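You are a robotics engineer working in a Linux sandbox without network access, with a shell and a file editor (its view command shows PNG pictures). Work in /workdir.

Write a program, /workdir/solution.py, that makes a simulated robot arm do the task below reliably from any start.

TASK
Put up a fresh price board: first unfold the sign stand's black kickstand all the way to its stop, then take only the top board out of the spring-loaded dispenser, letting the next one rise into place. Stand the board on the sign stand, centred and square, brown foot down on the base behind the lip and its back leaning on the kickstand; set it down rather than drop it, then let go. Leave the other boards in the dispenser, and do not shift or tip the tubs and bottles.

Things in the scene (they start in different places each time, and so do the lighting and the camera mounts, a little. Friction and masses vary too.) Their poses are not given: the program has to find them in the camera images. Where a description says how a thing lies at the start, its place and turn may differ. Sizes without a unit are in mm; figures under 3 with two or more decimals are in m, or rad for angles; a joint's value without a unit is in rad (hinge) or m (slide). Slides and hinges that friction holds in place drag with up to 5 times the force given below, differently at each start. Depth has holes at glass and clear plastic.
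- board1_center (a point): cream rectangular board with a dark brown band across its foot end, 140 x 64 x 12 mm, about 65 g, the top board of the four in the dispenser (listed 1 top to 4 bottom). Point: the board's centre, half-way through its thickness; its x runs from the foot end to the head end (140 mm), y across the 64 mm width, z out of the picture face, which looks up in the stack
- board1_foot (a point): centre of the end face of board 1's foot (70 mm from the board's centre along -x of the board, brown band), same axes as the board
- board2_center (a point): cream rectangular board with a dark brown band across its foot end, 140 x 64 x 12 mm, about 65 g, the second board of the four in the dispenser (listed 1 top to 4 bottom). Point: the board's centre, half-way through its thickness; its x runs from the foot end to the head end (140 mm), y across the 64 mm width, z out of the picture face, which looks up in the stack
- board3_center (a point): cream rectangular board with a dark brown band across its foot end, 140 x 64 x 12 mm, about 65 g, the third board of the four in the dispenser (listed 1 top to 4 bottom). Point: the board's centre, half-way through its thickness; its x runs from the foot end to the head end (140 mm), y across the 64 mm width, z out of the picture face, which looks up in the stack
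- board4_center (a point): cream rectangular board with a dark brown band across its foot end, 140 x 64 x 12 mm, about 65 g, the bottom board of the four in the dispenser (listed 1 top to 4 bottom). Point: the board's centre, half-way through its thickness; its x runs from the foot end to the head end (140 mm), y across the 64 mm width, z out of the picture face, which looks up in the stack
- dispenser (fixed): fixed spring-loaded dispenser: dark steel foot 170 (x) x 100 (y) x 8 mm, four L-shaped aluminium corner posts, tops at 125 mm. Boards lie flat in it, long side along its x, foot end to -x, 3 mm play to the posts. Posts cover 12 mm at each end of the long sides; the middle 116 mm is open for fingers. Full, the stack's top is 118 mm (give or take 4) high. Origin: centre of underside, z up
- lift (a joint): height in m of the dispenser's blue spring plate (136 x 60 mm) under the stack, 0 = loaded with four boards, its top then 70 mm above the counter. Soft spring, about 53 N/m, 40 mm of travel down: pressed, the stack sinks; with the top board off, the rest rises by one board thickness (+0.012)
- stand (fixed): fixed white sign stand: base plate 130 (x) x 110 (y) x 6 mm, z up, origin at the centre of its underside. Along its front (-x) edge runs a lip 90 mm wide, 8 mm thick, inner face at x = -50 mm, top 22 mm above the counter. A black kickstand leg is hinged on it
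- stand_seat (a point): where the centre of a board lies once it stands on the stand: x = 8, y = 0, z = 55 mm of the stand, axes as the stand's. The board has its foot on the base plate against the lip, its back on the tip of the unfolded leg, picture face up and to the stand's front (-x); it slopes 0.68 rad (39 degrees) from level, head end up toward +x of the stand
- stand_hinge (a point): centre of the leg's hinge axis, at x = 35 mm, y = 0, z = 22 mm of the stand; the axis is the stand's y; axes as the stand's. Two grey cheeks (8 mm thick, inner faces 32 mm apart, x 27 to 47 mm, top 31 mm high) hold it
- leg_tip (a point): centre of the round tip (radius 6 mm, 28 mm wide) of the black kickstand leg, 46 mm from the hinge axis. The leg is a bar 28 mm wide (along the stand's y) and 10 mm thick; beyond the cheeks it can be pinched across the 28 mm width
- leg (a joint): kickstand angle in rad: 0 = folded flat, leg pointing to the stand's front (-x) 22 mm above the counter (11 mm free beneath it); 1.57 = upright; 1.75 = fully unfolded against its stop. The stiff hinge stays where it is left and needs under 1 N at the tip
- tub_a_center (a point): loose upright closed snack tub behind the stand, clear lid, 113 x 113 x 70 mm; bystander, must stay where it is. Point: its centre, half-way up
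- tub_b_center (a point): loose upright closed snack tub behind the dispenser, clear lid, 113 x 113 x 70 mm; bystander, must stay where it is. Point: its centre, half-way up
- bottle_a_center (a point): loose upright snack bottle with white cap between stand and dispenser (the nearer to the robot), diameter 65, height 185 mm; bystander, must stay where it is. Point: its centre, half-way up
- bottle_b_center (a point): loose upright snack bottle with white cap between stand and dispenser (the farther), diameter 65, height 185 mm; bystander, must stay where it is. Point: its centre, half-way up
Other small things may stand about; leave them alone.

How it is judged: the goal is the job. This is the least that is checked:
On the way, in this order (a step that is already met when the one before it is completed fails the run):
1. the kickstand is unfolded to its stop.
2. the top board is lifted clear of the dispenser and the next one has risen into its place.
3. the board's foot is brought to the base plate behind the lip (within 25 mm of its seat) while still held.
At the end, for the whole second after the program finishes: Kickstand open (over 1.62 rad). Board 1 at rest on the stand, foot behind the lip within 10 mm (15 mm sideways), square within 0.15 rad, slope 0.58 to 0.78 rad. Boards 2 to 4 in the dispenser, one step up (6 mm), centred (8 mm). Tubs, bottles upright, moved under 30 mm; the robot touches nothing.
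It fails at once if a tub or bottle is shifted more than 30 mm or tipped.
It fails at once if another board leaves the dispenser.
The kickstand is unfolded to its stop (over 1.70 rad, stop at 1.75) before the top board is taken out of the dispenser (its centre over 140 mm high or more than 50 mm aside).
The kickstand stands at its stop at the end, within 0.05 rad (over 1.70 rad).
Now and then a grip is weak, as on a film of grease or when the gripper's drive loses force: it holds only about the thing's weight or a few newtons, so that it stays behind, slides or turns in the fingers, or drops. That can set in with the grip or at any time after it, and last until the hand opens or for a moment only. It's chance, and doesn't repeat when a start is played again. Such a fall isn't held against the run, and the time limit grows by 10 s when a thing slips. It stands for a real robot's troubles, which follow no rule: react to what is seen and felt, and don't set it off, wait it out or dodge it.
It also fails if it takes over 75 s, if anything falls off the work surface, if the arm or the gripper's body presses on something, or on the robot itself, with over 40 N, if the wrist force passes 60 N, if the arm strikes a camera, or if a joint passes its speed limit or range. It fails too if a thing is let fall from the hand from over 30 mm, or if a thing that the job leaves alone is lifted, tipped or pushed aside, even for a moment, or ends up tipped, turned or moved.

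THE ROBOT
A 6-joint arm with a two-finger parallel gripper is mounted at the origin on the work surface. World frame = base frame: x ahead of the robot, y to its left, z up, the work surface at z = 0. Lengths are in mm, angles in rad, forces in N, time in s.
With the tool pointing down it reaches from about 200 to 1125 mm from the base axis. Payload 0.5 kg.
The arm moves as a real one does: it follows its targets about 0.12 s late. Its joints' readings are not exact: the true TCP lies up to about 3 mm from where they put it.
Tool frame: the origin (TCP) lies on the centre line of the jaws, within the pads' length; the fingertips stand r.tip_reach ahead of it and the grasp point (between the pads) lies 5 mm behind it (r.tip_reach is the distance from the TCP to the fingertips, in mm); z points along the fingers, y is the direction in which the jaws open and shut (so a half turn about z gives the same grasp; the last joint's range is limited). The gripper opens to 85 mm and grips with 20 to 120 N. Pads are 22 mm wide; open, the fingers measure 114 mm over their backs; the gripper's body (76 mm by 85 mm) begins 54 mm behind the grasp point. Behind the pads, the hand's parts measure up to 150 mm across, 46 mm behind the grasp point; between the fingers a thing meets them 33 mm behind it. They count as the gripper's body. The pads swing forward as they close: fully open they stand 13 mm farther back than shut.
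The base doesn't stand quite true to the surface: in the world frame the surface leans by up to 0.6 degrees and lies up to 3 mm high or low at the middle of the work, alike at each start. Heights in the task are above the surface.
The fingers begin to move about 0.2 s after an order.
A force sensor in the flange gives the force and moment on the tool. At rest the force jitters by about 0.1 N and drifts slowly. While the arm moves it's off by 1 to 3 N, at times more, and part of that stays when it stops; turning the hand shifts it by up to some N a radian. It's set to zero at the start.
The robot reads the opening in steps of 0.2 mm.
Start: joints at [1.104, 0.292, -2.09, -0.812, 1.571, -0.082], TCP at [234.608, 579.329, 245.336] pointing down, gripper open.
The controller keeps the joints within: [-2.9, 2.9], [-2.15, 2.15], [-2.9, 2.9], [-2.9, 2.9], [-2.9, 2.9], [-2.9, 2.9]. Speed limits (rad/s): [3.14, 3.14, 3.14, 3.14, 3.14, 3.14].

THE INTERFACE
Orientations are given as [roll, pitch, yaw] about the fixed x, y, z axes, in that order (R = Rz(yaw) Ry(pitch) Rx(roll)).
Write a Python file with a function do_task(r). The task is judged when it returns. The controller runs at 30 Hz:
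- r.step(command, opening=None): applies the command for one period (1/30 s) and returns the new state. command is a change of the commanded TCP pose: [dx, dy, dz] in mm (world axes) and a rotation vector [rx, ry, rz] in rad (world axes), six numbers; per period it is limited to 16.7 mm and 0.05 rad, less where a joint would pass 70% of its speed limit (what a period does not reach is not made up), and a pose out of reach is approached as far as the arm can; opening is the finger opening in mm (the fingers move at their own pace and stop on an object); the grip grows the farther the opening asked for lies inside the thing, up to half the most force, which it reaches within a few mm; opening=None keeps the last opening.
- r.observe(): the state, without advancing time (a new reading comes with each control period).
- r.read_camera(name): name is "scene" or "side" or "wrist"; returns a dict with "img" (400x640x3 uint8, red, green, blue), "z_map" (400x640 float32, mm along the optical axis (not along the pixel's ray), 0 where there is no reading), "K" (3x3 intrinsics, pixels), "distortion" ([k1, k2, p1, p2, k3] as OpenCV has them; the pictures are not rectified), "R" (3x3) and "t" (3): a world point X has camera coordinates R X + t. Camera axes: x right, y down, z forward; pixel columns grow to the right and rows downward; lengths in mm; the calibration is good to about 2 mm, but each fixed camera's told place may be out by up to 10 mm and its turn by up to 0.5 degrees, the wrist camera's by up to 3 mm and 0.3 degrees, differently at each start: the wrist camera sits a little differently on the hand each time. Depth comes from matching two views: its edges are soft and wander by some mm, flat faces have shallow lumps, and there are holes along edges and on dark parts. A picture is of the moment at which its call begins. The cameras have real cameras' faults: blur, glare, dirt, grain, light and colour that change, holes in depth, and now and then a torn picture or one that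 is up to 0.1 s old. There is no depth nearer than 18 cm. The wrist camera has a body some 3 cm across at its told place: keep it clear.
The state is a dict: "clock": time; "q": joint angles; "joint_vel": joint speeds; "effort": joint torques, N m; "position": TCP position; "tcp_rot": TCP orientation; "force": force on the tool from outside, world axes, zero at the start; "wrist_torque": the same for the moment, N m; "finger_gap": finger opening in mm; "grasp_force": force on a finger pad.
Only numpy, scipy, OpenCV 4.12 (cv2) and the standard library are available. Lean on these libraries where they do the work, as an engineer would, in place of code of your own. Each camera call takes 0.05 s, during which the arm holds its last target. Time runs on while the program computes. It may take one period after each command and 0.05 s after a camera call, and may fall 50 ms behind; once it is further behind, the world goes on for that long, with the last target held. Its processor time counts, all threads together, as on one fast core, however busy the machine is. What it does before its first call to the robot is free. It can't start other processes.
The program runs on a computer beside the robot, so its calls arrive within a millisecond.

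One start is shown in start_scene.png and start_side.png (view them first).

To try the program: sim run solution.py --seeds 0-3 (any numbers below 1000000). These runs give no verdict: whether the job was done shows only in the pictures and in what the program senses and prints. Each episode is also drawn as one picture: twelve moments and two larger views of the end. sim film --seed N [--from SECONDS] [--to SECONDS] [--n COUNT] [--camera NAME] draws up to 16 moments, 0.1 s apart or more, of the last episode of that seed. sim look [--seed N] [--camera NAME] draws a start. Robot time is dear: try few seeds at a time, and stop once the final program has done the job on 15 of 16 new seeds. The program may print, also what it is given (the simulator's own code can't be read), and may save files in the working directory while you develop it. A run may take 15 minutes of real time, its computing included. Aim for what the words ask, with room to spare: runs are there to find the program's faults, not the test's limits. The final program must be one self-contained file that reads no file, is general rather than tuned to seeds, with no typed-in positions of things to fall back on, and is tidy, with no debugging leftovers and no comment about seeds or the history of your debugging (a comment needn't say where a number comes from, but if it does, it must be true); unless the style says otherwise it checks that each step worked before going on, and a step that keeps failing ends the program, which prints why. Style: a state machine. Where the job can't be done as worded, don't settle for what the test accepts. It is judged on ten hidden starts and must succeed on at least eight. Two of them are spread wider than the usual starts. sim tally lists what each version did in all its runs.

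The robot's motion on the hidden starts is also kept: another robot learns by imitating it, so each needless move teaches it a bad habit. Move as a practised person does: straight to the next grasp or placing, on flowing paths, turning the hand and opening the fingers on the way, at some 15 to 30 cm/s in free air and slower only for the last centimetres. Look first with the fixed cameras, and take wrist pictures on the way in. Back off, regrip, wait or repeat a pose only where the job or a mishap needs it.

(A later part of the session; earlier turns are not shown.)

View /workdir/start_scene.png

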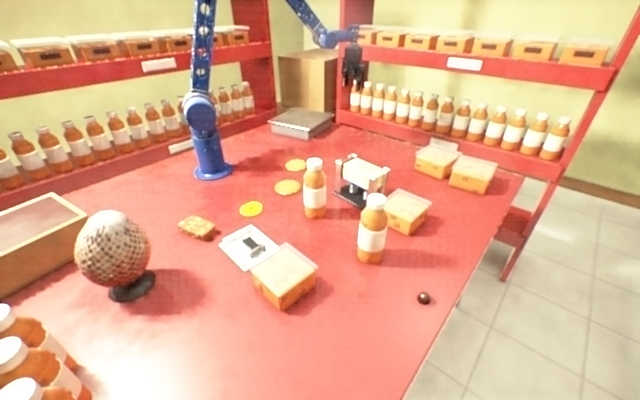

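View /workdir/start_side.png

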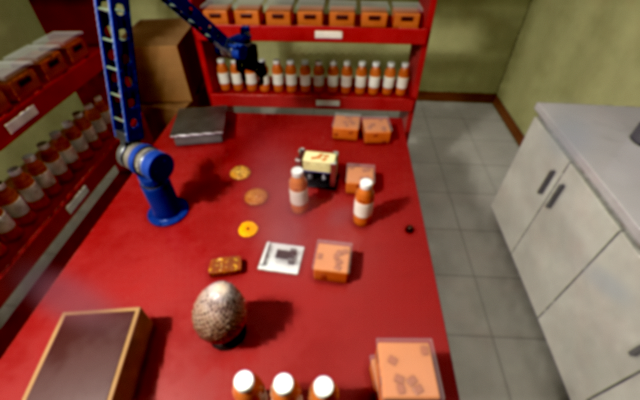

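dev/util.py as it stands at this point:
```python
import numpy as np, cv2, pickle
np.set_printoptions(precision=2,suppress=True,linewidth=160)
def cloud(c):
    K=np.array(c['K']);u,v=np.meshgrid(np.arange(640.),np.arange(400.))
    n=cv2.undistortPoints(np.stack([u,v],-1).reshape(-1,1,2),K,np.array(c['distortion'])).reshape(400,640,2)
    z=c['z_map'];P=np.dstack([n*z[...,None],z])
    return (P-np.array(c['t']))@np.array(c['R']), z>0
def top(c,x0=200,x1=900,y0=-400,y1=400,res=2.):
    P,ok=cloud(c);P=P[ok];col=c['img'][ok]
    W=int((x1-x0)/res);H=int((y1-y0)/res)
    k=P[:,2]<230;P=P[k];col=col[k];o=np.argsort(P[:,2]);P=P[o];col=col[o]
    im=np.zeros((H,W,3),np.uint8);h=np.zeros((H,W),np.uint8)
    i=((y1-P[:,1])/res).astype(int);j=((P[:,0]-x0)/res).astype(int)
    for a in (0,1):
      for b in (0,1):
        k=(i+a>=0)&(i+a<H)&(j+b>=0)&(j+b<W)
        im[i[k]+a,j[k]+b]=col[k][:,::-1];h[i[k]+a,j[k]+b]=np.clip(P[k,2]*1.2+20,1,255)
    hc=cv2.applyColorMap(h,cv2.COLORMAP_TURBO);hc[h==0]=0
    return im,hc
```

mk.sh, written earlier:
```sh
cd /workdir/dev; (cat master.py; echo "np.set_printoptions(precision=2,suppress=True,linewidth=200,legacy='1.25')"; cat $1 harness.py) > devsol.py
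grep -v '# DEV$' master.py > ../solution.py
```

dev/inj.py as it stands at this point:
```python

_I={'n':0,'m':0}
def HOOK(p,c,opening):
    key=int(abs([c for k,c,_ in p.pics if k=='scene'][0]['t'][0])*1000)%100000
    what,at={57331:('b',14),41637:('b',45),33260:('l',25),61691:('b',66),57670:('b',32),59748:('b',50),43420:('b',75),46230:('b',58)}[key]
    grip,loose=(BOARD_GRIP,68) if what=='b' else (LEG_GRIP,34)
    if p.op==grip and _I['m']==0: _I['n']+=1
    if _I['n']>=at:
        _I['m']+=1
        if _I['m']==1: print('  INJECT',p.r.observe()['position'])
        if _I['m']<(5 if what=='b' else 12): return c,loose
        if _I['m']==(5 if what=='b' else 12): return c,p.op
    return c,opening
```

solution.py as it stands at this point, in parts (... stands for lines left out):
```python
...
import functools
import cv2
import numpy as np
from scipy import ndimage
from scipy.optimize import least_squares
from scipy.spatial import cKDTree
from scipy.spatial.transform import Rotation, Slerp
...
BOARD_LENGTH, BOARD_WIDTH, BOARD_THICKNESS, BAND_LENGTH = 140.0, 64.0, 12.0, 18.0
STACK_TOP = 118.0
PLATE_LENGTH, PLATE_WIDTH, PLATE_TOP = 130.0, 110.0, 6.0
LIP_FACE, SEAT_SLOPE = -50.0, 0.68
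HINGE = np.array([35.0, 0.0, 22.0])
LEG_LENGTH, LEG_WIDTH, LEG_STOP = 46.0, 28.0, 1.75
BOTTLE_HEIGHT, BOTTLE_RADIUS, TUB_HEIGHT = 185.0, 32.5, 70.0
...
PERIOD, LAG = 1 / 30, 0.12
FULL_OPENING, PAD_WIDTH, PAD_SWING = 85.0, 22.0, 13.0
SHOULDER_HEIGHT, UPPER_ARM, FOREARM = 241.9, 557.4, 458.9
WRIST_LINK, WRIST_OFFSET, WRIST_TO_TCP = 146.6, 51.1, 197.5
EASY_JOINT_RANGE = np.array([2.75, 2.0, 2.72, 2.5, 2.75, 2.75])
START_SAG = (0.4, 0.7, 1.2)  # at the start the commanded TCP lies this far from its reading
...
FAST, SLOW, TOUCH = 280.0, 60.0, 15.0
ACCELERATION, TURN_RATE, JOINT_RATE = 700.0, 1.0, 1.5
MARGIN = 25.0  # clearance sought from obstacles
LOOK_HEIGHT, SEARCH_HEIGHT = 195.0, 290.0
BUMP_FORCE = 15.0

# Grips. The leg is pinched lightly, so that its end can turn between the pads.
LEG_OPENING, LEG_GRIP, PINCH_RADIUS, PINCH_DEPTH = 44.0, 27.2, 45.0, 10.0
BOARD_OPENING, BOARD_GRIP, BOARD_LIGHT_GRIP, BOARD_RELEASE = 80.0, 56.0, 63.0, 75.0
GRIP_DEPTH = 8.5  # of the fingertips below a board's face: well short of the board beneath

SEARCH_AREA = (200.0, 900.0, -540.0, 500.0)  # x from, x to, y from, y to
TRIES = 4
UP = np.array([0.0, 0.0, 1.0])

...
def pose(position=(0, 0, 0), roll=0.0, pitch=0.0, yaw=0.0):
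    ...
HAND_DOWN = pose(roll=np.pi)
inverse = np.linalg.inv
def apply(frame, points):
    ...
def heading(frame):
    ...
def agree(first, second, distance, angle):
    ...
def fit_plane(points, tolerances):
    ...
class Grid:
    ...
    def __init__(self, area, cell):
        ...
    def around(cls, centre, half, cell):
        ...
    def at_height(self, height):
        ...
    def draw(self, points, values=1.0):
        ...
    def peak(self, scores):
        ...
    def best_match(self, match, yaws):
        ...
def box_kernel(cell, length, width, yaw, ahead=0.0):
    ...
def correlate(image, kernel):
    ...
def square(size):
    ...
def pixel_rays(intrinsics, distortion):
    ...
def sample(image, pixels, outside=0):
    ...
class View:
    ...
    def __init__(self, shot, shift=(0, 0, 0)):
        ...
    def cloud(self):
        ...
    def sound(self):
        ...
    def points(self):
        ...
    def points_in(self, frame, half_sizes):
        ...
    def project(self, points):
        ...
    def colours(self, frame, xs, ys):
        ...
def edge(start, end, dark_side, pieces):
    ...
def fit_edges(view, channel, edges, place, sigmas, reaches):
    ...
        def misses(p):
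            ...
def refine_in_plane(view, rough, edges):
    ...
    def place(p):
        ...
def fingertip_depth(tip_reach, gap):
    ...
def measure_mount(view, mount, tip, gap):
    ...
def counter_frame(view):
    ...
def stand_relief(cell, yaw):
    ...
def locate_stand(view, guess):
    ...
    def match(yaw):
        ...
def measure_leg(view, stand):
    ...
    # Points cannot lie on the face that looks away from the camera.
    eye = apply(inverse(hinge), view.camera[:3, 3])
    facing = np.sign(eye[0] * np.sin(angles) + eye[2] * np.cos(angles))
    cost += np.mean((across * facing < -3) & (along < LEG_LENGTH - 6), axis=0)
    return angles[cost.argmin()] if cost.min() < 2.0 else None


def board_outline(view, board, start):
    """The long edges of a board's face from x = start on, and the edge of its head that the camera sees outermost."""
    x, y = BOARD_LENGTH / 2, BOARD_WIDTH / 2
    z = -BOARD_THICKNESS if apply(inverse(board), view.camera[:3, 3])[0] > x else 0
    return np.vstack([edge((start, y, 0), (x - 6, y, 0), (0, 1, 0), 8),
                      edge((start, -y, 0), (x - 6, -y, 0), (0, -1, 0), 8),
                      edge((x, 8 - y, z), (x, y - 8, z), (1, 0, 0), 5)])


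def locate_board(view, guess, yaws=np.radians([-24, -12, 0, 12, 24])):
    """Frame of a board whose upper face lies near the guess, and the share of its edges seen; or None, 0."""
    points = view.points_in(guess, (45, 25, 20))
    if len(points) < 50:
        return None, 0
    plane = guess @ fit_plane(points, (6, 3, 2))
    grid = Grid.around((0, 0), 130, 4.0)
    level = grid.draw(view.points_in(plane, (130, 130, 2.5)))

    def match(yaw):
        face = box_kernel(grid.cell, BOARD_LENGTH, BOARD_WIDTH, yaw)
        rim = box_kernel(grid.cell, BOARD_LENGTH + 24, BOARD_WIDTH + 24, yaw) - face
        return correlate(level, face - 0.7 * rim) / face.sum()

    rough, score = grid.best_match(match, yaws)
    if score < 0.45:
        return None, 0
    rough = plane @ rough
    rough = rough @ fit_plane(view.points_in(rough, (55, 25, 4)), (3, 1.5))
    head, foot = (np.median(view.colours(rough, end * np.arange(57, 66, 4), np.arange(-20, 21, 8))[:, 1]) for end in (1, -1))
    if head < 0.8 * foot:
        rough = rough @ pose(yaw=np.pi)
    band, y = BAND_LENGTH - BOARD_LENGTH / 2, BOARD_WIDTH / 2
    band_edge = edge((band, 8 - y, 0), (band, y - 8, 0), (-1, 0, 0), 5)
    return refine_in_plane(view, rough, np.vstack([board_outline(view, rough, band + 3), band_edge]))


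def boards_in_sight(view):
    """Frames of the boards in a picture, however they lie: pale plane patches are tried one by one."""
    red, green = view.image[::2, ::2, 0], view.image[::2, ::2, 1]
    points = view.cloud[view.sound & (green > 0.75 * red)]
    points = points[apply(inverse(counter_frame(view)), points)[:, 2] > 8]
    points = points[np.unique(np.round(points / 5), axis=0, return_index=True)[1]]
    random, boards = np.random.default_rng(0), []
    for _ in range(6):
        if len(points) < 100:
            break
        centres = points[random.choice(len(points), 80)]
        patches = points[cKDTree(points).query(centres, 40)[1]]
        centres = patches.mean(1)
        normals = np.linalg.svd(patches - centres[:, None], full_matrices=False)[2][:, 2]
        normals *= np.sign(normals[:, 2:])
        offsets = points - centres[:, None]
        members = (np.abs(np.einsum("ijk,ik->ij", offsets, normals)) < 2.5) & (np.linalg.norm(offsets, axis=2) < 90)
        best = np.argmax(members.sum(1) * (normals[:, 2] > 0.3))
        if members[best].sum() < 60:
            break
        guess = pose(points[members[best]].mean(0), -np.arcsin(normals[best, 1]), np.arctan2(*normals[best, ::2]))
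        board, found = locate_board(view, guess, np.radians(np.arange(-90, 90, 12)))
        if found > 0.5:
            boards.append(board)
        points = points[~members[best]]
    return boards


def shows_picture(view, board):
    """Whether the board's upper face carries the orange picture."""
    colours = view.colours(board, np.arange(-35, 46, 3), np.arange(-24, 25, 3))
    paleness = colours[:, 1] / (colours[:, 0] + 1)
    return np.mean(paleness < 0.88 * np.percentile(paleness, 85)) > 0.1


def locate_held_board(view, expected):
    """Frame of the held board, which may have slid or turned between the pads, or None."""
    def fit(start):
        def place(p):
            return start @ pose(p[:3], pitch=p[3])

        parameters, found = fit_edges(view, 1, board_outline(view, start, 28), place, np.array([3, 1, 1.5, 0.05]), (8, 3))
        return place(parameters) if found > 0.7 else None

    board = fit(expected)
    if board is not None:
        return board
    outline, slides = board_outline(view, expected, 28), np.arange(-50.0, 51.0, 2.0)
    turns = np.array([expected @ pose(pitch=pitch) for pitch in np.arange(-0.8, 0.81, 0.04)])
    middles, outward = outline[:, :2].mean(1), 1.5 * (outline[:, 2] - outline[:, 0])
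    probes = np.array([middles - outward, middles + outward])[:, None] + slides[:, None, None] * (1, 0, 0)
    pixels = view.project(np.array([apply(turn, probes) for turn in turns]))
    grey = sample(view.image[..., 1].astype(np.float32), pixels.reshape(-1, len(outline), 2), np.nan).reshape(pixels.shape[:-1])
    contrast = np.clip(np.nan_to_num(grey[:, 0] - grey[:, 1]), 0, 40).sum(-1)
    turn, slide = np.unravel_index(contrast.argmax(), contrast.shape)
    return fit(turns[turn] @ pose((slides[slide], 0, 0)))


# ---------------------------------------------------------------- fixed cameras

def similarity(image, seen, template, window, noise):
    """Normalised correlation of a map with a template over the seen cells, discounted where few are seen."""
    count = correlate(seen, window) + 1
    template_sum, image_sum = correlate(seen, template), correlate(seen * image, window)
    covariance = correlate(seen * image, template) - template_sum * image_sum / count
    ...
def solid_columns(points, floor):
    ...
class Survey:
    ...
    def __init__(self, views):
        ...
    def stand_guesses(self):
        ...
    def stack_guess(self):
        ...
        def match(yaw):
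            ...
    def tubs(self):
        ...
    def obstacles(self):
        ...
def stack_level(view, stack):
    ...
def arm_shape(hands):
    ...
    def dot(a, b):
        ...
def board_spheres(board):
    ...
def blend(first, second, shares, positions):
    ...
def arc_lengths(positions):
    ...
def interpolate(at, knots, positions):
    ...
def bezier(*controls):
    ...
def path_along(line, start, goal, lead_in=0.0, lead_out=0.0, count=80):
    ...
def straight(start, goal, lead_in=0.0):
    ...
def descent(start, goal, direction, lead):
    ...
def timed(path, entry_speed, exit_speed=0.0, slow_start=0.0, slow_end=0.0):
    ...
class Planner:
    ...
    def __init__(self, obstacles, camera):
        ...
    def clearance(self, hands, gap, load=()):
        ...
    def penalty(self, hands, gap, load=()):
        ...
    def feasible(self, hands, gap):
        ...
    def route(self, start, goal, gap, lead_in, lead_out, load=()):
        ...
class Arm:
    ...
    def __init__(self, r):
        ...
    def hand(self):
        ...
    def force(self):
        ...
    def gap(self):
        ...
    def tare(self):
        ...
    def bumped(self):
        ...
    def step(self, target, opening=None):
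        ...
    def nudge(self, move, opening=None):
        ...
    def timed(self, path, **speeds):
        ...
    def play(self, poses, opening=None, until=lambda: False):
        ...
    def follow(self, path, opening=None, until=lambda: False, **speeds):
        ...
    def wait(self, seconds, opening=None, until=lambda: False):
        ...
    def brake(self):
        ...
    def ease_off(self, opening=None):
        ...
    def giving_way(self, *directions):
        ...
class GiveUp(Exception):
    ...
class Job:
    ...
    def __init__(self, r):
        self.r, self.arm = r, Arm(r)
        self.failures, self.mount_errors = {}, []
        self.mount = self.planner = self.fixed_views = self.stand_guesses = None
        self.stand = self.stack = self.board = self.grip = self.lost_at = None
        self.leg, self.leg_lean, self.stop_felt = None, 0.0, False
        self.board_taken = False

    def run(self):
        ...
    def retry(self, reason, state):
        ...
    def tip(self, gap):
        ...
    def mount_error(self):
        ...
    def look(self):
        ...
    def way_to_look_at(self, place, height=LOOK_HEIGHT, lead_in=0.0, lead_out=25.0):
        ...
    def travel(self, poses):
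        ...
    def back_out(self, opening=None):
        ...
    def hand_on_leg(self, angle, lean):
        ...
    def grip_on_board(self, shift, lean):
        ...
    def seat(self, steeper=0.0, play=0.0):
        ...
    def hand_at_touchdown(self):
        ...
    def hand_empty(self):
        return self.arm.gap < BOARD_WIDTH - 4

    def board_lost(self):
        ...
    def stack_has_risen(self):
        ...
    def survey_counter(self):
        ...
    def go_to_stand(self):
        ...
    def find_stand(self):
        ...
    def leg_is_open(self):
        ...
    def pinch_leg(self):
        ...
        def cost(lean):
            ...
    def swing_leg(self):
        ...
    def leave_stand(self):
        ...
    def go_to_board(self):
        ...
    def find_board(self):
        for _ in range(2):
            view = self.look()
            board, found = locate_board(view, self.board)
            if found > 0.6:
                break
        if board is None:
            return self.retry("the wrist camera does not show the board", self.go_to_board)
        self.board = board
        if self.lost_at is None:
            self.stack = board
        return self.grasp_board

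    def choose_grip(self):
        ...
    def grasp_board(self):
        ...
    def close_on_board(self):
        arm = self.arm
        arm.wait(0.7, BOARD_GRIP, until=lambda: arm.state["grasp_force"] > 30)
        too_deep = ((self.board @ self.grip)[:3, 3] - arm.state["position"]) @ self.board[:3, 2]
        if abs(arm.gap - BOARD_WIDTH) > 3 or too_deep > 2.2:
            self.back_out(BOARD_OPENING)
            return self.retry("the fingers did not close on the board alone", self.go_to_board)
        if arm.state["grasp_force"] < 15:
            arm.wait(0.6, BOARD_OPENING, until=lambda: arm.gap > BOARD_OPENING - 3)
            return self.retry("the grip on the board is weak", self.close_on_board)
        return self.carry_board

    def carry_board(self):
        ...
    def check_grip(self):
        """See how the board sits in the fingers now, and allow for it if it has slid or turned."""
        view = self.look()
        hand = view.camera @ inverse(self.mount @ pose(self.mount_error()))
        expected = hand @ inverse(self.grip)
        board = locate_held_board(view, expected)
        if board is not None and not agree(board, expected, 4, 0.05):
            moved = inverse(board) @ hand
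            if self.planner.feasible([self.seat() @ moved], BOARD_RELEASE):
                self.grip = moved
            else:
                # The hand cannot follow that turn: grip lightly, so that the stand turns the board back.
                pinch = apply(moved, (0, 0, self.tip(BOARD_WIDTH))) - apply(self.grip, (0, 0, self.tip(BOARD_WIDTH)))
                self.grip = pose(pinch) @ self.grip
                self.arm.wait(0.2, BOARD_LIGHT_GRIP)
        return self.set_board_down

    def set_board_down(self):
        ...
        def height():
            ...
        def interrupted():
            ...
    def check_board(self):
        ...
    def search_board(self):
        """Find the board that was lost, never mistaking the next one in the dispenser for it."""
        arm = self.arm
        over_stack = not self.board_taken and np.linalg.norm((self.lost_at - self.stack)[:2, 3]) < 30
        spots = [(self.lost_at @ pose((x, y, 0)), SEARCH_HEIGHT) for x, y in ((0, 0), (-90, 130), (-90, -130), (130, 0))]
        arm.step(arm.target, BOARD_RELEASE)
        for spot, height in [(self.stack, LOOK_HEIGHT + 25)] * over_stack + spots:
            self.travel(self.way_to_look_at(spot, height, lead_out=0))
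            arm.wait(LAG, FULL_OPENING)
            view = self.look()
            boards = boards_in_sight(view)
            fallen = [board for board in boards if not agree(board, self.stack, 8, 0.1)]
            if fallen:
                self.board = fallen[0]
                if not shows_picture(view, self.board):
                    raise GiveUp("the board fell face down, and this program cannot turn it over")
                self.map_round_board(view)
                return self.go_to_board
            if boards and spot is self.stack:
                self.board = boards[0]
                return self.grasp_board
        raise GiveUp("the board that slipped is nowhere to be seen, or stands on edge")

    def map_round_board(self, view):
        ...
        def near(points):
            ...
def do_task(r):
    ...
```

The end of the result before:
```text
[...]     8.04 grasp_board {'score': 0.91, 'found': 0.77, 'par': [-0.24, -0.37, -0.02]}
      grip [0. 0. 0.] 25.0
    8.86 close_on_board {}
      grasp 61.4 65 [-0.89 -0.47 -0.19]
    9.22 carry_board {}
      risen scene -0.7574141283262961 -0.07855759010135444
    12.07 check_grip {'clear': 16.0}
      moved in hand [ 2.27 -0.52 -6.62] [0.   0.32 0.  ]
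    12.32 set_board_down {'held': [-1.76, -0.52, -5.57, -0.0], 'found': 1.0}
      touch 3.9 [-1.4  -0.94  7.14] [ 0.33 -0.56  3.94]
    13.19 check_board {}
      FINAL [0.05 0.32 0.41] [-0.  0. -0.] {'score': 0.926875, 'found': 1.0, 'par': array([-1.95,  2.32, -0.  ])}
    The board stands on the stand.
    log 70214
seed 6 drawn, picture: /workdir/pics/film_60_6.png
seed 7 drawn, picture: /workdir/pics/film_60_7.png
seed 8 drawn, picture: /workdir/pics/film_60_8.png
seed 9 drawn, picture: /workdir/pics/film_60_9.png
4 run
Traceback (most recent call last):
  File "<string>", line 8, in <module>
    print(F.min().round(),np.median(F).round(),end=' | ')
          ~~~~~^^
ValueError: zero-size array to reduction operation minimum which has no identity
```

```bash
cd /workdir/dev; python3 - <<'E'
s=open('master.py').read()
def rep(a,b):
    global s
    assert s.count(a)==1,(s.count(a),a)
    s=s.replace(a,b)
rep("80.0, 56.0, 63.0, 75.0","80.0, 54.0, 63.0, 75.0")
rep("return self.arm.gap < BOARD_WIDTH - 4","return self.arm.gap < BOARD_GRIP + 3")
rep("if abs(arm.gap - BOARD_WIDTH) > 3 or too_deep > 2.2:","if self.hand_empty() or arm.gap > BOARD_WIDTH + 3 or too_deep > 2.2:")
open('master.py','w').write(s)
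s=open('inj.py').read()
s=s.replace("57670:('b',32)","57670:('b',999),21102:('b',82),72281:('b',40),39437:('b',88)")
s+='''
_cg=Job.choose_grip
def choose_grip(self):
    g=_cg(self)
    return self.grip_on_board(0,0.6) if int(abs(self.r.pics[1][1]['t'][0])*1000)%100000==57670 else g
Job.choose_grip=choose_grip
'''
open('inj.py','w').write(s)
E
sh mk.sh inj.py; cd ..; sim run dev/devsol.py --seeds 6,11,15,0,3 | sed 's/peaks.*limit)://' | cut -c1-170 | awk '/^seed/{p=1} /survey_counter/{p=0} /close_on_board/{p=1} p'
```

```text
seed 6: ran (15.73 s, 0.15 s of it while the program computed)
   {'wrist_N': 25.73, 'joint_speed': 0.42}
  printed:
    9.95 close_on_board {}
      grasp 60.5 64 [0.2  0.17 0.6 ]
    10.32 carry_board {}
      risen scene 1.5959562396934004 1.5395553120600525
    12.53 check_grip {'clear': 19.0}
      moved in hand [3.26 3.18 0.06] [-0. -0.  0.]
    12.53 set_board_down {'held': [3.26, 3.18, 0.06, -0.0], 'found': 0.71}
      touch 2.0 [-3.69  1.73  7.65] [ 0.19 -0.17  2.04]
    13.42 check_board {}
      FINAL [ 2.06 -4.05 -0.53] [-0.   -0.   -0.01] {'score': 0.9197321, 'found': 0.7692307692307693, 'par': array([ 0.06, -2.05, -0.01])}
    The board stands on the stand.
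    log 57670
seed 11: ran (23.39 s, 0.28 s of it while the program computed)
   {'wrist_N': 23.6, 'joint_speed': 0.48}
  printed:
    11.28 close_on_board {}
      grasp 62.8 35 [0.03 0.58 0.26]
    11.62 carry_board {}
      risen scene -5.226917576954989 -4.3278538865322815
      INJECT [ 522.7  -109.62  238.93]
    Trying again: the board slipped out of the fingers.
    14.67 search_board {'clear': 25.0}
      cand [ 577.79 -219.29   12.77] [ 0.02 -0.01  1.  ] 562 {'clear': 25.0, 'score': 0.9437249, 'found': 1.0, 'par': array([0.23, 0.76, 0.02])}
      cand [ 304.34 -239.25   30.29] [ 0.01 -0.    1.  ] 110 {'clear': 25.0, 'score': 0.37510908, 'found': 1.0, 'par': array([0.23, 0.76, 0.02])}
      cand [ 400.81 -454.93  173.14] [ 0.86 -0.38  0.32] 97 {'clear': 25.0, 'score': 0.36754107, 'found': 1.0, 'par': array([0.23, 0.76, 0.02])}
      cand [ 402.12 -425.31  175.22] [0.92 0.21 0.34] 69 {'clear': 25.0, 'score': 0.33759817, 'found': 1.0, 'par': array([0.23, 0.76, 0.02])}
      cand [ 507.4  -299.52   21.18] [ 0.93 -0.18  0.32] 61 {'clear': 25.0, 'score': 0.23871003, 'found': 1.0, 'par': array([0.23, 0.76, 0.02])}
      cand [531.96 -40.84 183.49] [ 0.06 -0.03  1.  ] 61 {'clear': 25.0, 'score': 0.14343067, 'found': 1.0, 'par': array([0.23, 0.76, 0.02])}
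    16.10 go_to_board {'clear': 25.0, 'score': 0.14, 'found': 1.0, 'par': [0.23, 0.76, 0.02]}
    17.14 find_board {'clear': 25.0}
      board [ 573.63 -215.95   13.33] -0.19 [0.01 0.01 1.  ] 12.0 [[-1.0, -1.9, -0.8], [-0.9, -3.6, -1.0], [-0.9, -3.6, -1.1]]
    17.14 grasp_board {'score': 0.95, 'found': 1.0, 'par': [-0.7, -1.09, -0.0]}
      grip [0. 0. 0.] 25.0
    18.19 close_on_board {}
      grasp 62.8 46 [ 0.11 -1.39  1.7 ]
    18.52 carry_board {}
    20.06 check_grip {'clear': 14.0}
    20.06 set_board_down {'held': [-0.38, -0.11, -3.31, -0.02], 'found': 1.0}
      touch 0.6 [-0.11  1.04  3.31] [0.49 0.31 0.66]
    21.04 check_board {}
      FINAL [ 1.07 -2.54 -1.21] [-0.    0.   -0.01] {'score': 0.94383925, 'found': 0.9230769230769231, 'par': array([-0.93, -0.54, -0.01])}
    The board stands on the stand.
    log 21102
seed 15: ran (26.78 s, 0.35 s of it while the program computed)
   {'wrist_N': 21.11, 'joint_speed': 0.46}
  printed:
    10.90 close_on_board {}
      grasp 62.8 35 [0.26 0.52 0.37]
    11.23 carry_board {}
      risen scene -1.3855487808594376 None
      risen side -5.616889087472714 None
      INJECT [566.11 255.52 196.98]
    Trying again: the board slipped out of the fingers.
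    12.93 search_board {'clear': 25.0}
      cand [585.28 145.05  12.58] [-0.   -0.01  1.  ] 522 {'clear': 25.0, 'score': 0.93817383, 'found': 1.0, 'par': array([0.17, 1.6 , 0.01])}
      cand [557.84 363.76 117.71] [0.01 0.   1.  ] 515 {'clear': 25.0, 'score': 0.89853364, 'found': 0.7692307692307693, 'par': array([-1.73,  0.4 , -0.02])}
      cand [546.73 341.14   8.59] [ 0.   -0.01  1.  ] 207 {'clear': 25.0, 'score': 0.638791, 'found': 0.34615384615384615, 'par': array([-2.54,  6.61, -0.07])}
    13.97 go_to_board {'clear': 25.0, 'score': 0.64, 'found': 0.35, 'par': [-2.54, 6.61, -0.07]}
    15.01 find_board {'clear': 25.0}
      board [576.92 148.68  12.67] -0.46 [0.01 0.   1.  ] 12.1 [[2.8, -1.3, 2.3], [2.9, -1.3, 2.6], [2.6, -0.2, 2.4], [2.7, -1.7, 1.9]]
    15.01 grasp_board {'score': 0.94, 'found': 1.0, 'par': [-1.45, 2.6, -0.0]}
      grip [0. 0. 0.] 25.0
    16.09 close_on_board {}
      grasp 62.8 36 [-0.49  0.47  0.79]
    16.43 carry_board {}
    Trying again: the board slipped out of the fingers.
    17.02 search_board {'clear': 25.0}
      cand [561.73 363.38 117.71] [0.02 0.01 1.  ] 495 {'clear': 25.0, 'score': 0.9095507, 'found': 0.8076923076923077, 'par': array([-2.05,  1.03, -0.02])}
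      cand [584.46 144.75  12.72] [-0.01  0.    1.  ] 489 {'clear': 25.0, 'score': 0.9425159, 'found': 1.0, 'par': array([0.8 , 1.37, 0.01])}
      cand [553.5  335.82   8.63] [0.01 0.03 1.  ] 173 {'clear': 25.0, 'score': 0.58298206, 'found': 0.5, 'par': array([ 1.11, 11.83, -0.06])}
      cand [470.54 -23.   187.22] [ 0.01 -0.    1.  ] 96 {'clear': 25.0, 'score': 0.14163777, 'found': 0.5, 'par': array([ 1.11, 11.83, -0.06])}
    18.49 go_to_board {'clear': 25.0, 'score': 0.14, 'found': 0.5, 'par': [1.11, 11.83, -0.06]}
    19.43 find_board {'clear': 25.0}
      board [576.6  147.56  12.81] -0.46 [0.01 0.   1.  ] 12.1 [[2.8, -1.3, 2.3], [2.9, -1.3, 2.6], [2.6, -0.2, 2.4], [2.7, -1.7, 1.9], [2.7, -1.4, 2.1], [2.7, -1.8, 2.1]
    19.43 grasp_board {'score': 0.94, 'found': 1.0, 'par': [-1.25, 2.32, 0.0]}
      grip [0. 0. 0.] 25.0
    20.48 close_on_board {}
      grasp 62.8 36 [-0.63  0.52  0.75]
    20.82 carry_board {}
    23.38 check_grip {'clear': 25.0}
    23.38 set_board_down {'held': [1.97, 0.18, -2.18, 0.0], 'found': 0.81}
      touch 0.0 [-1.76  1.21  4.92] [ 0.12 -0.74  0.02]
    24.43 check_board {}
      FINAL [-0.07 -3.14 -0.25] [ 0.    0.   -0.01] {'score': 0.92544645, 'found': 0.7307692307692307, 'par': array([-2.07, -1.14, -0.01])}
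    The board stands on the stand.
    log 72281
seed 0: ran (14.87 s, 0.27 s of it while the program computed)
   {'wrist_N': 19.87, 'joint_speed': 0.47}
  printed:
    9.58 close_on_board {}
      grasp 62.6 32 [0.21 0.5  0.37]
    9.92 carry_board {}
      risen scene 10.960743964757583 10.972948892649
      INJECT [494.1   71.44 283.84]
    Trying again: the board slipped out of the fingers.
    12.17 search_board {'clear': 22.0}
      cand [500.11 -44.7   25.6 ] [-0.01  0.44  0.9 ] 459 {'clear': 25.0, 'score': 0.899189, 'found': 0.7692307692307693, 'par': array([-1.44,  1.79, -0.02])}
      cand [467.98 268.84   8.33] [0.   0.02 1.  ] 287 {'clear': 25.0, 'score': 0.6203345, 'found': 0.5769230769230769, 'par': array([-3.61, -3.48,  0.02])}
      cand [232.51 250.75  13.62] [0.07 0.01 1.  ] 108 {'clear': 25.0, 'score': 0.24383213, 'found': 0.5769230769230769, 'par': array([-3.61, -3.48,  0.02])}
      cand [336.09 101.79  16.3 ] [0.11 0.04 0.99] 97 {'clear': 25.0, 'score': 0.37170693, 'found': 0.5769230769230769, 'par': array([-3.61, -3.48,  0.02])}
    Stopped: the board fell face down, and this program cannot turn it over.
    log 46230
seed 3: ran (23.87 s, 0.15 s of it while the program computed)
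   {'wrist_N': 24.17, 'joint_speed': 0.48}
  printed:
    9.08 close_on_board {}
      grasp 62.8 37 [ 0.26 -0.35  0.25]
    9.42 carry_board {}
      risen scene -6.5723253879552175 -6.180231218034514
      INJECT [605.95 110.   243.21]
    Trying again: the board slipped out of the fingers.
    12.17 search_board {'clear': 25.0}
      cand [606.98 161.65  58.98] [-0.59  0.13  0.8 ] 379 {'clear': 25.0, 'score': 0.9060094, 'found': 0.6923076923076923, 'par': array([ 0.5 , -1.12, -0.01])}
    13.87 go_to_board {'clear': 25.0, 'score': 0.91, 'found': 0.69, 'par': [0.5, -1.12, -0.01]}
    14.65 find_board {'clear': 25.0}
      board [605.85 162.69  57.98] -0.2 [-0.61  0.14  0.78] 59.3 [[-0.1, -1.4, 1.7], [-0.1, -1.7, 2.0], [-0.2, -1.5, 1.4], [-0.1, -1.8, 1.8]]
    14.65 grasp_board {'score': 0.92, 'found': 0.65, 'par': [-1.88, -1.74, -0.0]}
      grip [0. 0. 0.] 25.0
    16.00 close_on_board {}
      grasp 62.8 38 [-0.36  0.64  1.07]
    16.33 carry_board {}
    18.00 check_grip {'clear': 10.0}
      moved in hand [2.06 0.62 2.9 ] [0.   0.09 0.  ]
    18.00 set_board_down {'held': [2.06, 0.62, 2.9, 0.09], 'found': 1.0}
      touch 6.1 [-1.3  -4.31 15.35] [ 2.7  -4.22  6.06]
    Trying again: the board met something above its seat.
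    19.28 check_grip {}
    19.28 set_board_down {'held': [-0.5, -0.04, -1.91, -0.05], 'found': 1.0}
      touch 6.1 [-1.76 -1.24 15.47] [ 1.04 -0.53  6.09]
    Trying again: the board met something above its seat.
    20.57 check_grip {}
      moved in hand [-0.68 -0.08 -2.8 ] [-0.   -0.07  0.  ]
    20.57 set_board_down {'held': [-0.68, -0.08, -2.8, -0.07], 'found': 1.0}
      touch 2.2 [ 0.74 -0.48  3.95] [-1.28  1.    2.18]
    21.52 check_board {}
      FINAL [0.28 0.7  0.39] [-0. -0. -0.] {'score': 0.93008924, 'found': 0.7307692307692307, 'par': array([-1.72, -1.3 , -0.  ])}
    The board stands on the stand.
    log 43420
seed 0 drawn, picture: /workdir/pics/film_65_0.png
seed 3 drawn, picture: /workdir/pics/film_65_3.png
seed 6 drawn, picture: /workdir/pics/film_65_6.png
seed 11 drawn, picture: /workdir/pics/film_65_11.png
seed 15 drawn, picture: /workdir/pics/film_65_15.png
5 run
```

```bash
cd /workdir/dev; python3 -c "
from util import *
ims=[]
for n,t0 in ((43420,17.5),(46230,12.5),(57670,12)):
    log,pics=pickle.load(open(f'run_{n}.pkl','rb'))
    for k,c,s in pics:
        if k=='wrist' and s['clock']>t0: ims.append(c['img'][...,::-1])
cv2.imwrite('b.png',np.vstack([np.hstack(ims[:3]),np.hstack(ims[3:6])]))
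log,pics=pickle.load(open('run_72281.pkl','rb'))
for c,o,s in log:
    if 16.3<s['clock']<17.1: print(round(s['clock'],2),s['position'],round(s['finger_gap'],1),round(s['grasp_force'],1),s['force'])
"
```

View /workdir/dev/b.png

```text
16.32 [575.01 149.61  12.22] 76.5 0.0 [ 1.97 -4.31  0.18]
16.36 [575.5  149.41  12.36] 72.0 0.0 [ 1.55 -4.3   0.12]
16.39 [575.86 149.22  12.44] 67.5 0.0 [ 1.23 -4.49  0.2 ]
16.43 [576.43 149.15  12.85] 62.8 36.2 [-4.29 -4.67 24.24]
16.46 [577.5  149.16  13.2 ] 61.9 66.1 [ 1.43 -4.13 13.83]
16.49 [577.69 149.12  13.29] 61.7 65.8 [ 0.93 -4.57  4.69]
16.52 [577.65 149.02  13.29] 61.7 65.6 [ 0.71 -4.25  2.99]
16.56 [577.69 148.98  13.28] 61.7 65.6 [ 1.57 -4.08  3.32]
16.59 [577.64 148.92  13.23] 61.7 65.9 [ 1.97 -4.32  6.67]
16.62 [577.41 148.86  12.96] 61.7 67.0 [ 2.34 -4.58  3.55]
16.66 [576.86 148.69  12.92] 61.7 67.5 [ 2.34 -4.88  2.64]
16.69 [575.96 148.49  13.16] 63.2 22.5 [ 0.58 -4.89 -0.79]
16.73 [575.73 148.4   14.46] 63.7 6.7 [ 2.08 -4.72 -1.32]
16.76 [575.78 148.37  16.93] 63.9 2.6 [ 0.54 -4.96 -1.14]
16.79 [576.11 148.41  20.51] 63.5 0.0 [ 1.93 -4.83 -1.07]
16.82 [576.41 148.44  25.01] 59.8 0.0 [ 1.32 -5.05 -0.32]
16.86 [576.76 148.51  30.35] 55.1 0.0 [ 2.36 -5.18 -1.21]
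16.89 [577.03 148.53  36.36] 54.2 0.0 [ 1.39 -5.36 -0.9 ]
16.93 [577.34 148.52  42.87] 54.0 0.0 [ 0.89 -5.54 -0.85]
16.96 [577.57 148.5   49.37] 54.0 0.0 [ 0.87 -5.69  1.16]
16.99 [577.8  148.47  55.42] 54.0 0.0 [ 2.54 -5.38  2.12]
17.02 [577.96 148.45  60.5 ] 54.0 0.0 [ 1.85 -4.8   1.92]
17.06 [578.05 148.41  64.38] 54.0 0.0 [ 1.78 -4.16  1.24]
17.09 [578.13 148.4   67.03] 54.0 0.0 [ 1.43 -4.68  1.07]
```

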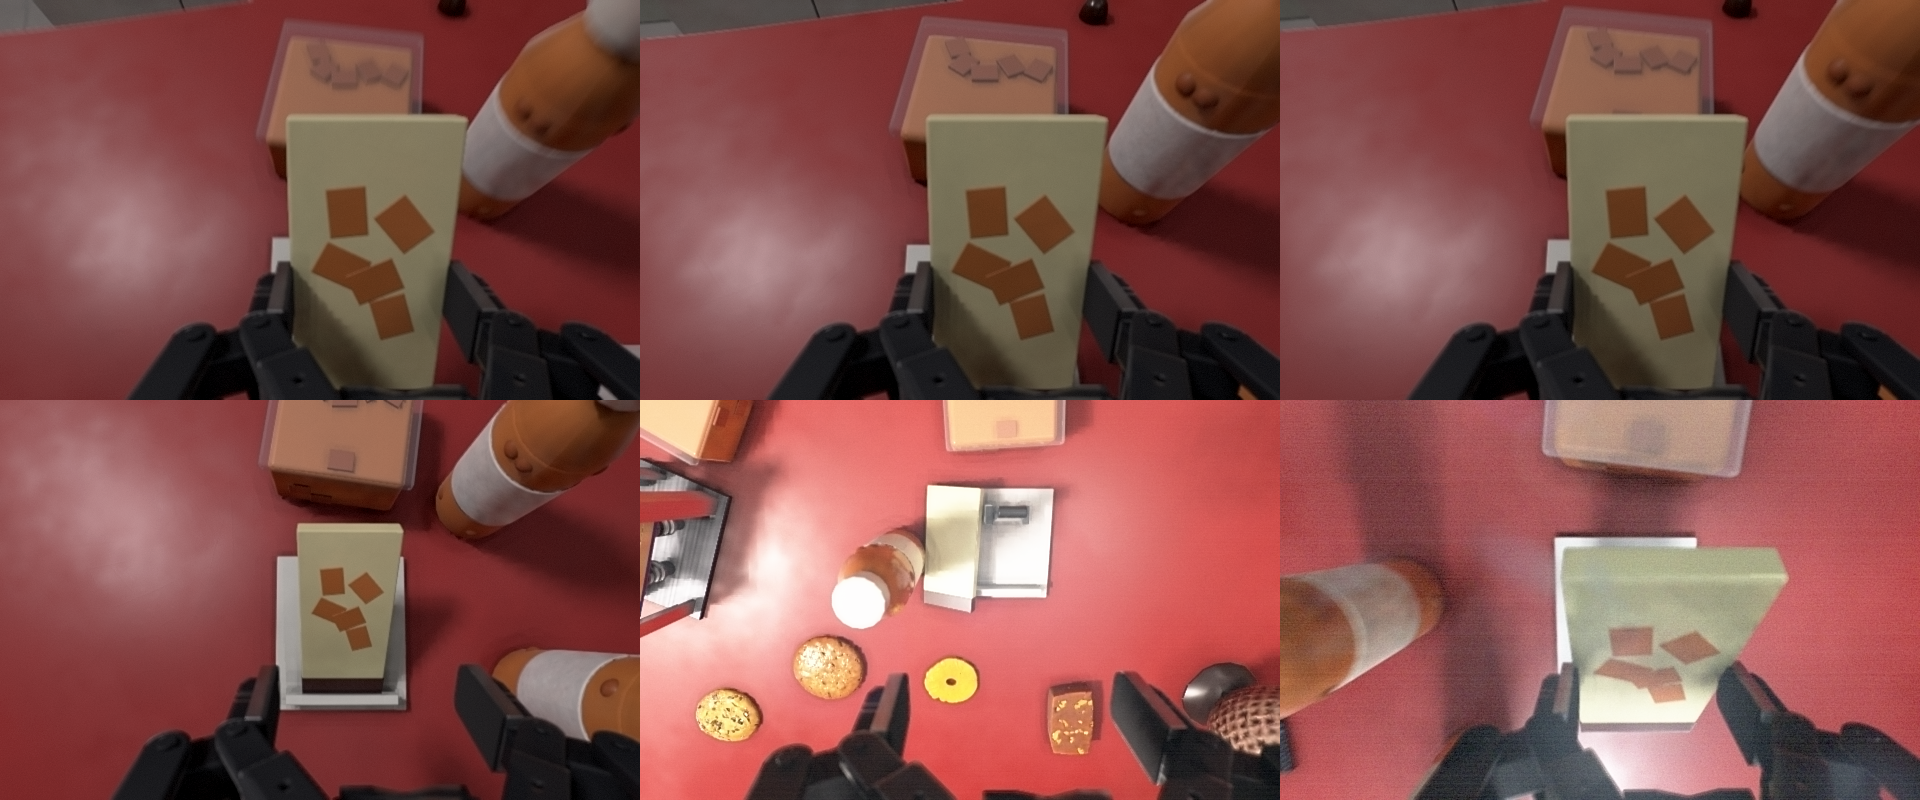

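```bash
cd /workdir/dev; python3 - <<'E'
s=open('master.py').read()
def rep(a,b):
    global s
    assert s.count(a)==1,(s.count(a),a)
    s=s.replace(a,b)
a=s.index("def shows_picture");b=s.index("# ---------------------------------------------------------------- fixed cameras")
s=s[:a]+'''FACE_POINTS = Grid((-36, 57, -26, 27), 2.0).at_height(0).reshape(-1, 3)


def redness(view, blur):
    """An image of how much redder than green each pixel is, which shadows hardly change."""
    red, green = view.image[..., 0].astype(np.float32), view.image[..., 1].astype(np.float32)
    return cv2.GaussianBlur((red - green) / (red + 20), (0, 0), blur)


def face_pattern(view, board):
    """The redness at FACE_POINTS of the board's upper face."""
    return sample(redness(view, 1.5), view.project(apply(board, FACE_POINTS))[None])[0]


def shows_picture(pattern):
    return np.mean(pattern > np.percentile(pattern, 20) + 0.12) > 0.08


def locate_held_board(view, expected, pattern):
    """Frame of the held board, which may have slid or turned between the pads, from its picture; or None."""
    image = redness(view, 3.5)

    def standardised(values):
        values = values - values.mean(-1, keepdims=True)
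        return values / (np.linalg.norm(values, axis=-1, keepdims=True) + 1e-9)

    def place(p):
        return expected @ pose(p[:3], pitch=p[3])

    def misfit(p):
        u, v = view.project(apply(place(p), FACE_POINTS)).T
        return standardised(ndimage.map_coordinates(image, [v, u], order=1, mode="nearest", output=float)) - standardised(pattern)

    def fit(start):
        result = least_squares(misfit, start, x_scale=(1, 1, 1, 0.02), max_nfev=12)
        DBG.update(held=result.x, ncc=1 - result.cost)  # DEV
        return place(result.x) if 1 - result.cost > 0.85 else None

    board = fit(np.zeros(4))
    if board is None:
        starts = [(slide, 0, -3, pitch) for slide in range(-36, 37, 6) for pitch in np.arange(-0.6, 0.61, 0.2)]
        board = fit(min(starts, key=lambda start: (misfit(start) ** 2).sum()))
    return board


'''+s[b:]
a=s.index("def board_outline");b=s.index("def locate_board")
s=s[:a]+'''def board_outline(view, board):
    """The edges of the cream part of a board; at the head, the one that the camera sees outermost."""
    x, y, band = BOARD_LENGTH / 2, BOARD_WIDTH / 2, BAND_LENGTH - BOARD_LENGTH / 2
    z = -BOARD_THICKNESS if apply(inverse(board), view.camera[:3, 3])[0] > x else 0
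    return np.vstack([edge((band + 3, y, 0), (x - 6, y, 0), (0, 1, 0), 8),
                      edge((band + 3, -y, 0), (x - 6, -y, 0), (0, -1, 0), 8),
                      edge((x, 8 - y, z), (x, y - 8, z), (1, 0, 0), 5),
                      edge((band, 8 - y, 0), (band, y - 8, 0), (-1, 0, 0), 5)])


'''+s[b:]
a=s.index("    band, y = BAND_LENGTH - BOARD_LENGTH / 2, BOARD_WIDTH / 2\n");b=s.index("def boards_in_sight")
s=s[:a]+"    return refine_in_plane(view, rough, board_outline(view, rough))\n\n\n"+s[b:]
rep("def locate_board(view, guess, yaws=np.radians([-24, -12, 0, 12, 24])):","def locate_board(view, guess, yaw_range=24, least_score=0.45):")
rep("rough, score = grid.best_match(match, yaws)\n    DBG.update(score=score)  # DEV\n    if score < 0.45:","rough, score = grid.best_match(match, np.radians(np.arange(-yaw_range, yaw_range + 1, 12)))\n    DBG.update(score=score)  # DEV\n    if score < least_score:")
rep("locate_board(view, guess, np.radians(np.arange(-90, 90, 12)))","locate_board(view, guess, 84, 0.68)")
rep("        if found > 0.5:\n            boards","        if found > 0.6:\n            boards")
rep("shows_picture(view, self.board)","shows_picture(face_pattern(view, self.board))")
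rep("        self.board = board\n        if self.lost_at","        self.board, self.pattern = board, face_pattern(view, board)\n        if self.lost_at")
rep("self.stand = self.stack = self.board = self.grip = self.lost_at = None","self.stand = self.stack = self.board = self.pattern = self.grip = self.lost_at = None")
rep("locate_held_board(view, expected)\n","locate_held_board(view, expected, self.pattern)\n")
open('master.py','w').write(s)
E
cat > t7.py <<'E'
from util import *
from master import *
import glob,time
for f in sorted(glob.glob('run_*.pkl')):
    log,pics=pickle.load(open(f,'rb'));W=[(c,s) for k,c,s in pics if k=='wrist']
    mount=inverse(pose(W[0][1]['position'],*W[0][1]['tcp_rot']))@View(W[0][0]).camera
    e=[measure_mount(View(c),mount,fingertip_depth(14,s['finger_gap']),s['finger_gap']) for c,s in W[1:] if s['finger_gap']>84];e=np.median([x for x in e if x is not None],0)
    for i,(c,s) in enumerate(W):
        if 59<s['finger_gap']<65:
            c0,s0=[w for w in W[:i] if w[1]['finger_gap']>84][-1]
            g=[st for _,o,st in log if st['clock']>s0['clock'] and st['grasp_force']>60][0];H=pose(g['position'],*g['tcp_rot'])
            v=View(c0,e);B=min(boards_in_sight(v),key=lambda b:np.linalg.norm(b[:3,3]-H[:3,3]));p=face_pattern(v,B)
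            v=View(c,e);ex=v.camera@inverse(mount@pose(e))@inverse(H)@B
            o=f'## {f} {shows_picture(p)} '
            for d in (np.eye(4),pose((15,0,2),pitch=.3),pose((-8,0,4),pitch=-.4)):
                t=time.process_time();r=locate_held_board(v,ex@d,p);t=time.process_time()-t
                o+=('None' if r is None else f"{(inverse(ex)@r)[:3,3].round(1)} {(inverse(ex)@r)[0,2]:.3f}")+f" {DBG['ncc']:.2f} {t:.3f}| "
            print(o)
log,pics=pickle.load(open('run_46230.pkl','rb'));v=View(pics[-1][1]);print('##',[(b[:3,3],shows_picture(face_pattern(v,b))) for b in boards_in_sight(v)])
E
python3 t7.py | grep '##'
```

```text
## run_17428.pkl True [-1.3 -0.1 -1.7] 0.009 0.93 0.008| [-1.4 -0.1 -1.7] 0.009 0.93 0.013| [-1.4 -0.1 -1.7] 0.009 0.93 0.036| 
## run_21102.pkl True [ 0.8 -1.6 -1.2] 0.046 0.94 0.011| [ 0.8 -1.6 -1.2] 0.045 0.94 0.013| [ 0.8 -1.6 -1.2] 0.046 0.94 0.036| 
## run_29101.pkl True [-1.  -0.2 -2.4] 0.031 0.98 0.010| [-1.  -0.2 -2.4] 0.032 0.98 0.013| [-1.  -0.2 -2.4] 0.031 0.98 0.034| 
## run_33260.pkl True [-0.8  0.4 -1.7] 0.015 0.98 0.008| [-0.8  0.4 -1.7] 0.015 0.98 0.013| [-0.8  0.4 -1.7] 0.015 0.98 0.033| 
## run_39437.pkl True [-1.3  0.2 -2. ] 0.082 0.96 0.012| [-1.3  0.2 -2. ] 0.081 0.96 0.013| [-1.3  0.2 -2. ] 0.081 0.96 0.037| 
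## run_42119.pkl True [ 0.  -0.6 -0.6] 0.025 0.99 0.007| [ 0.  -0.6 -0.6] 0.025 0.99 0.013| [ 0.  -0.6 -0.6] 0.025 0.99 0.032| 
## run_43420.pkl True [ 0.3  0.9 -1.1] 0.002 0.97 0.012| [ 0.3  0.9 -1.1] 0.002 0.97 0.013| [ 0.3  0.9 -1.1] 0.002 0.97 0.037| 
## run_43420.pkl True [ 0.4  0.9 -1. ] -0.004 0.97 0.012| [ 0.4  0.9 -1. ] -0.004 0.97 0.014| [ 0.4  0.9 -1. ] -0.004 0.97 0.036| 
## run_43420.pkl True [ 0.4  0.9 -0.8] 0.000 0.97 0.011| [ 0.4  0.9 -0.9] 0.000 0.97 0.014| [ 0.4  0.9 -0.8] 0.000 0.97 0.035| 
## run_57331.pkl True [-0.1 -0.5 -1.2] 0.031 0.98 0.013| [-0.1 -0.5 -1.2] 0.031 0.98 0.013| [-0.1 -0.5 -1.2] 0.031 0.98 0.036| 
## run_57670.pkl True [-0.4  0.4 -2.2] 0.005 0.97 0.011| [-0.4  0.4 -2.2] 0.005 0.97 0.014| [-0.4  0.4 -2.2] 0.005 0.97 0.036| 
## run_59748.pkl True [ 0.7  0.3 -1.4] 0.002 0.98 0.013| [ 0.7  0.3 -1.4] 0.002 0.98 0.013| [ 0.7  0.3 -1.4] 0.002 0.98 0.039| 
## run_61691.pkl True [-0.1  0.1  0.9] 0.059 0.98 0.014| [-0.1  0.1  0.8] 0.057 0.98 0.013| [-0.1  0.1  0.9] 0.059 0.98 0.034| 
## run_67192.pkl True [ 0.3 -0.7 -1.4] 0.010 0.99 0.008| [ 0.3 -0.7 -1.4] 0.010 0.99 0.013| [ 0.3 -0.7 -1.4] 0.010 0.99 0.032| 
## run_70157.pkl True [-1.2 -1.  -2.9] 0.090 0.97 0.013| [-1.2 -1.  -2.9] 0.090 0.97 0.014| [-1.2 -1.  -2.9] 0.090 0.97 0.035| 
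## run_70214.pkl True [0.2 0.4 2.4] -0.036 0.95 0.011| [0.2 0.4 2.4] -0.036 0.95 0.012| [0.2 0.4 2.4] -0.036 0.95 0.013| 
## run_72281.pkl True [4.1 1.3 2.5] -0.023 0.98 0.011| [4.1 1.3 2.5] -0.023 0.98 0.013| [4.1 1.3 2.5] -0.023 0.98 0.032| 
## run_89871.pkl True [-0.6  0.1 -0.6] 0.044 0.98 0.011| [-0.6  0.1 -0.6] 0.044 0.98 0.012| [-0.6  0.1 -0.6] 0.044 0.98 0.034| 
## [(array([497.37, -46.52,  27.16]), np.False_)]
```

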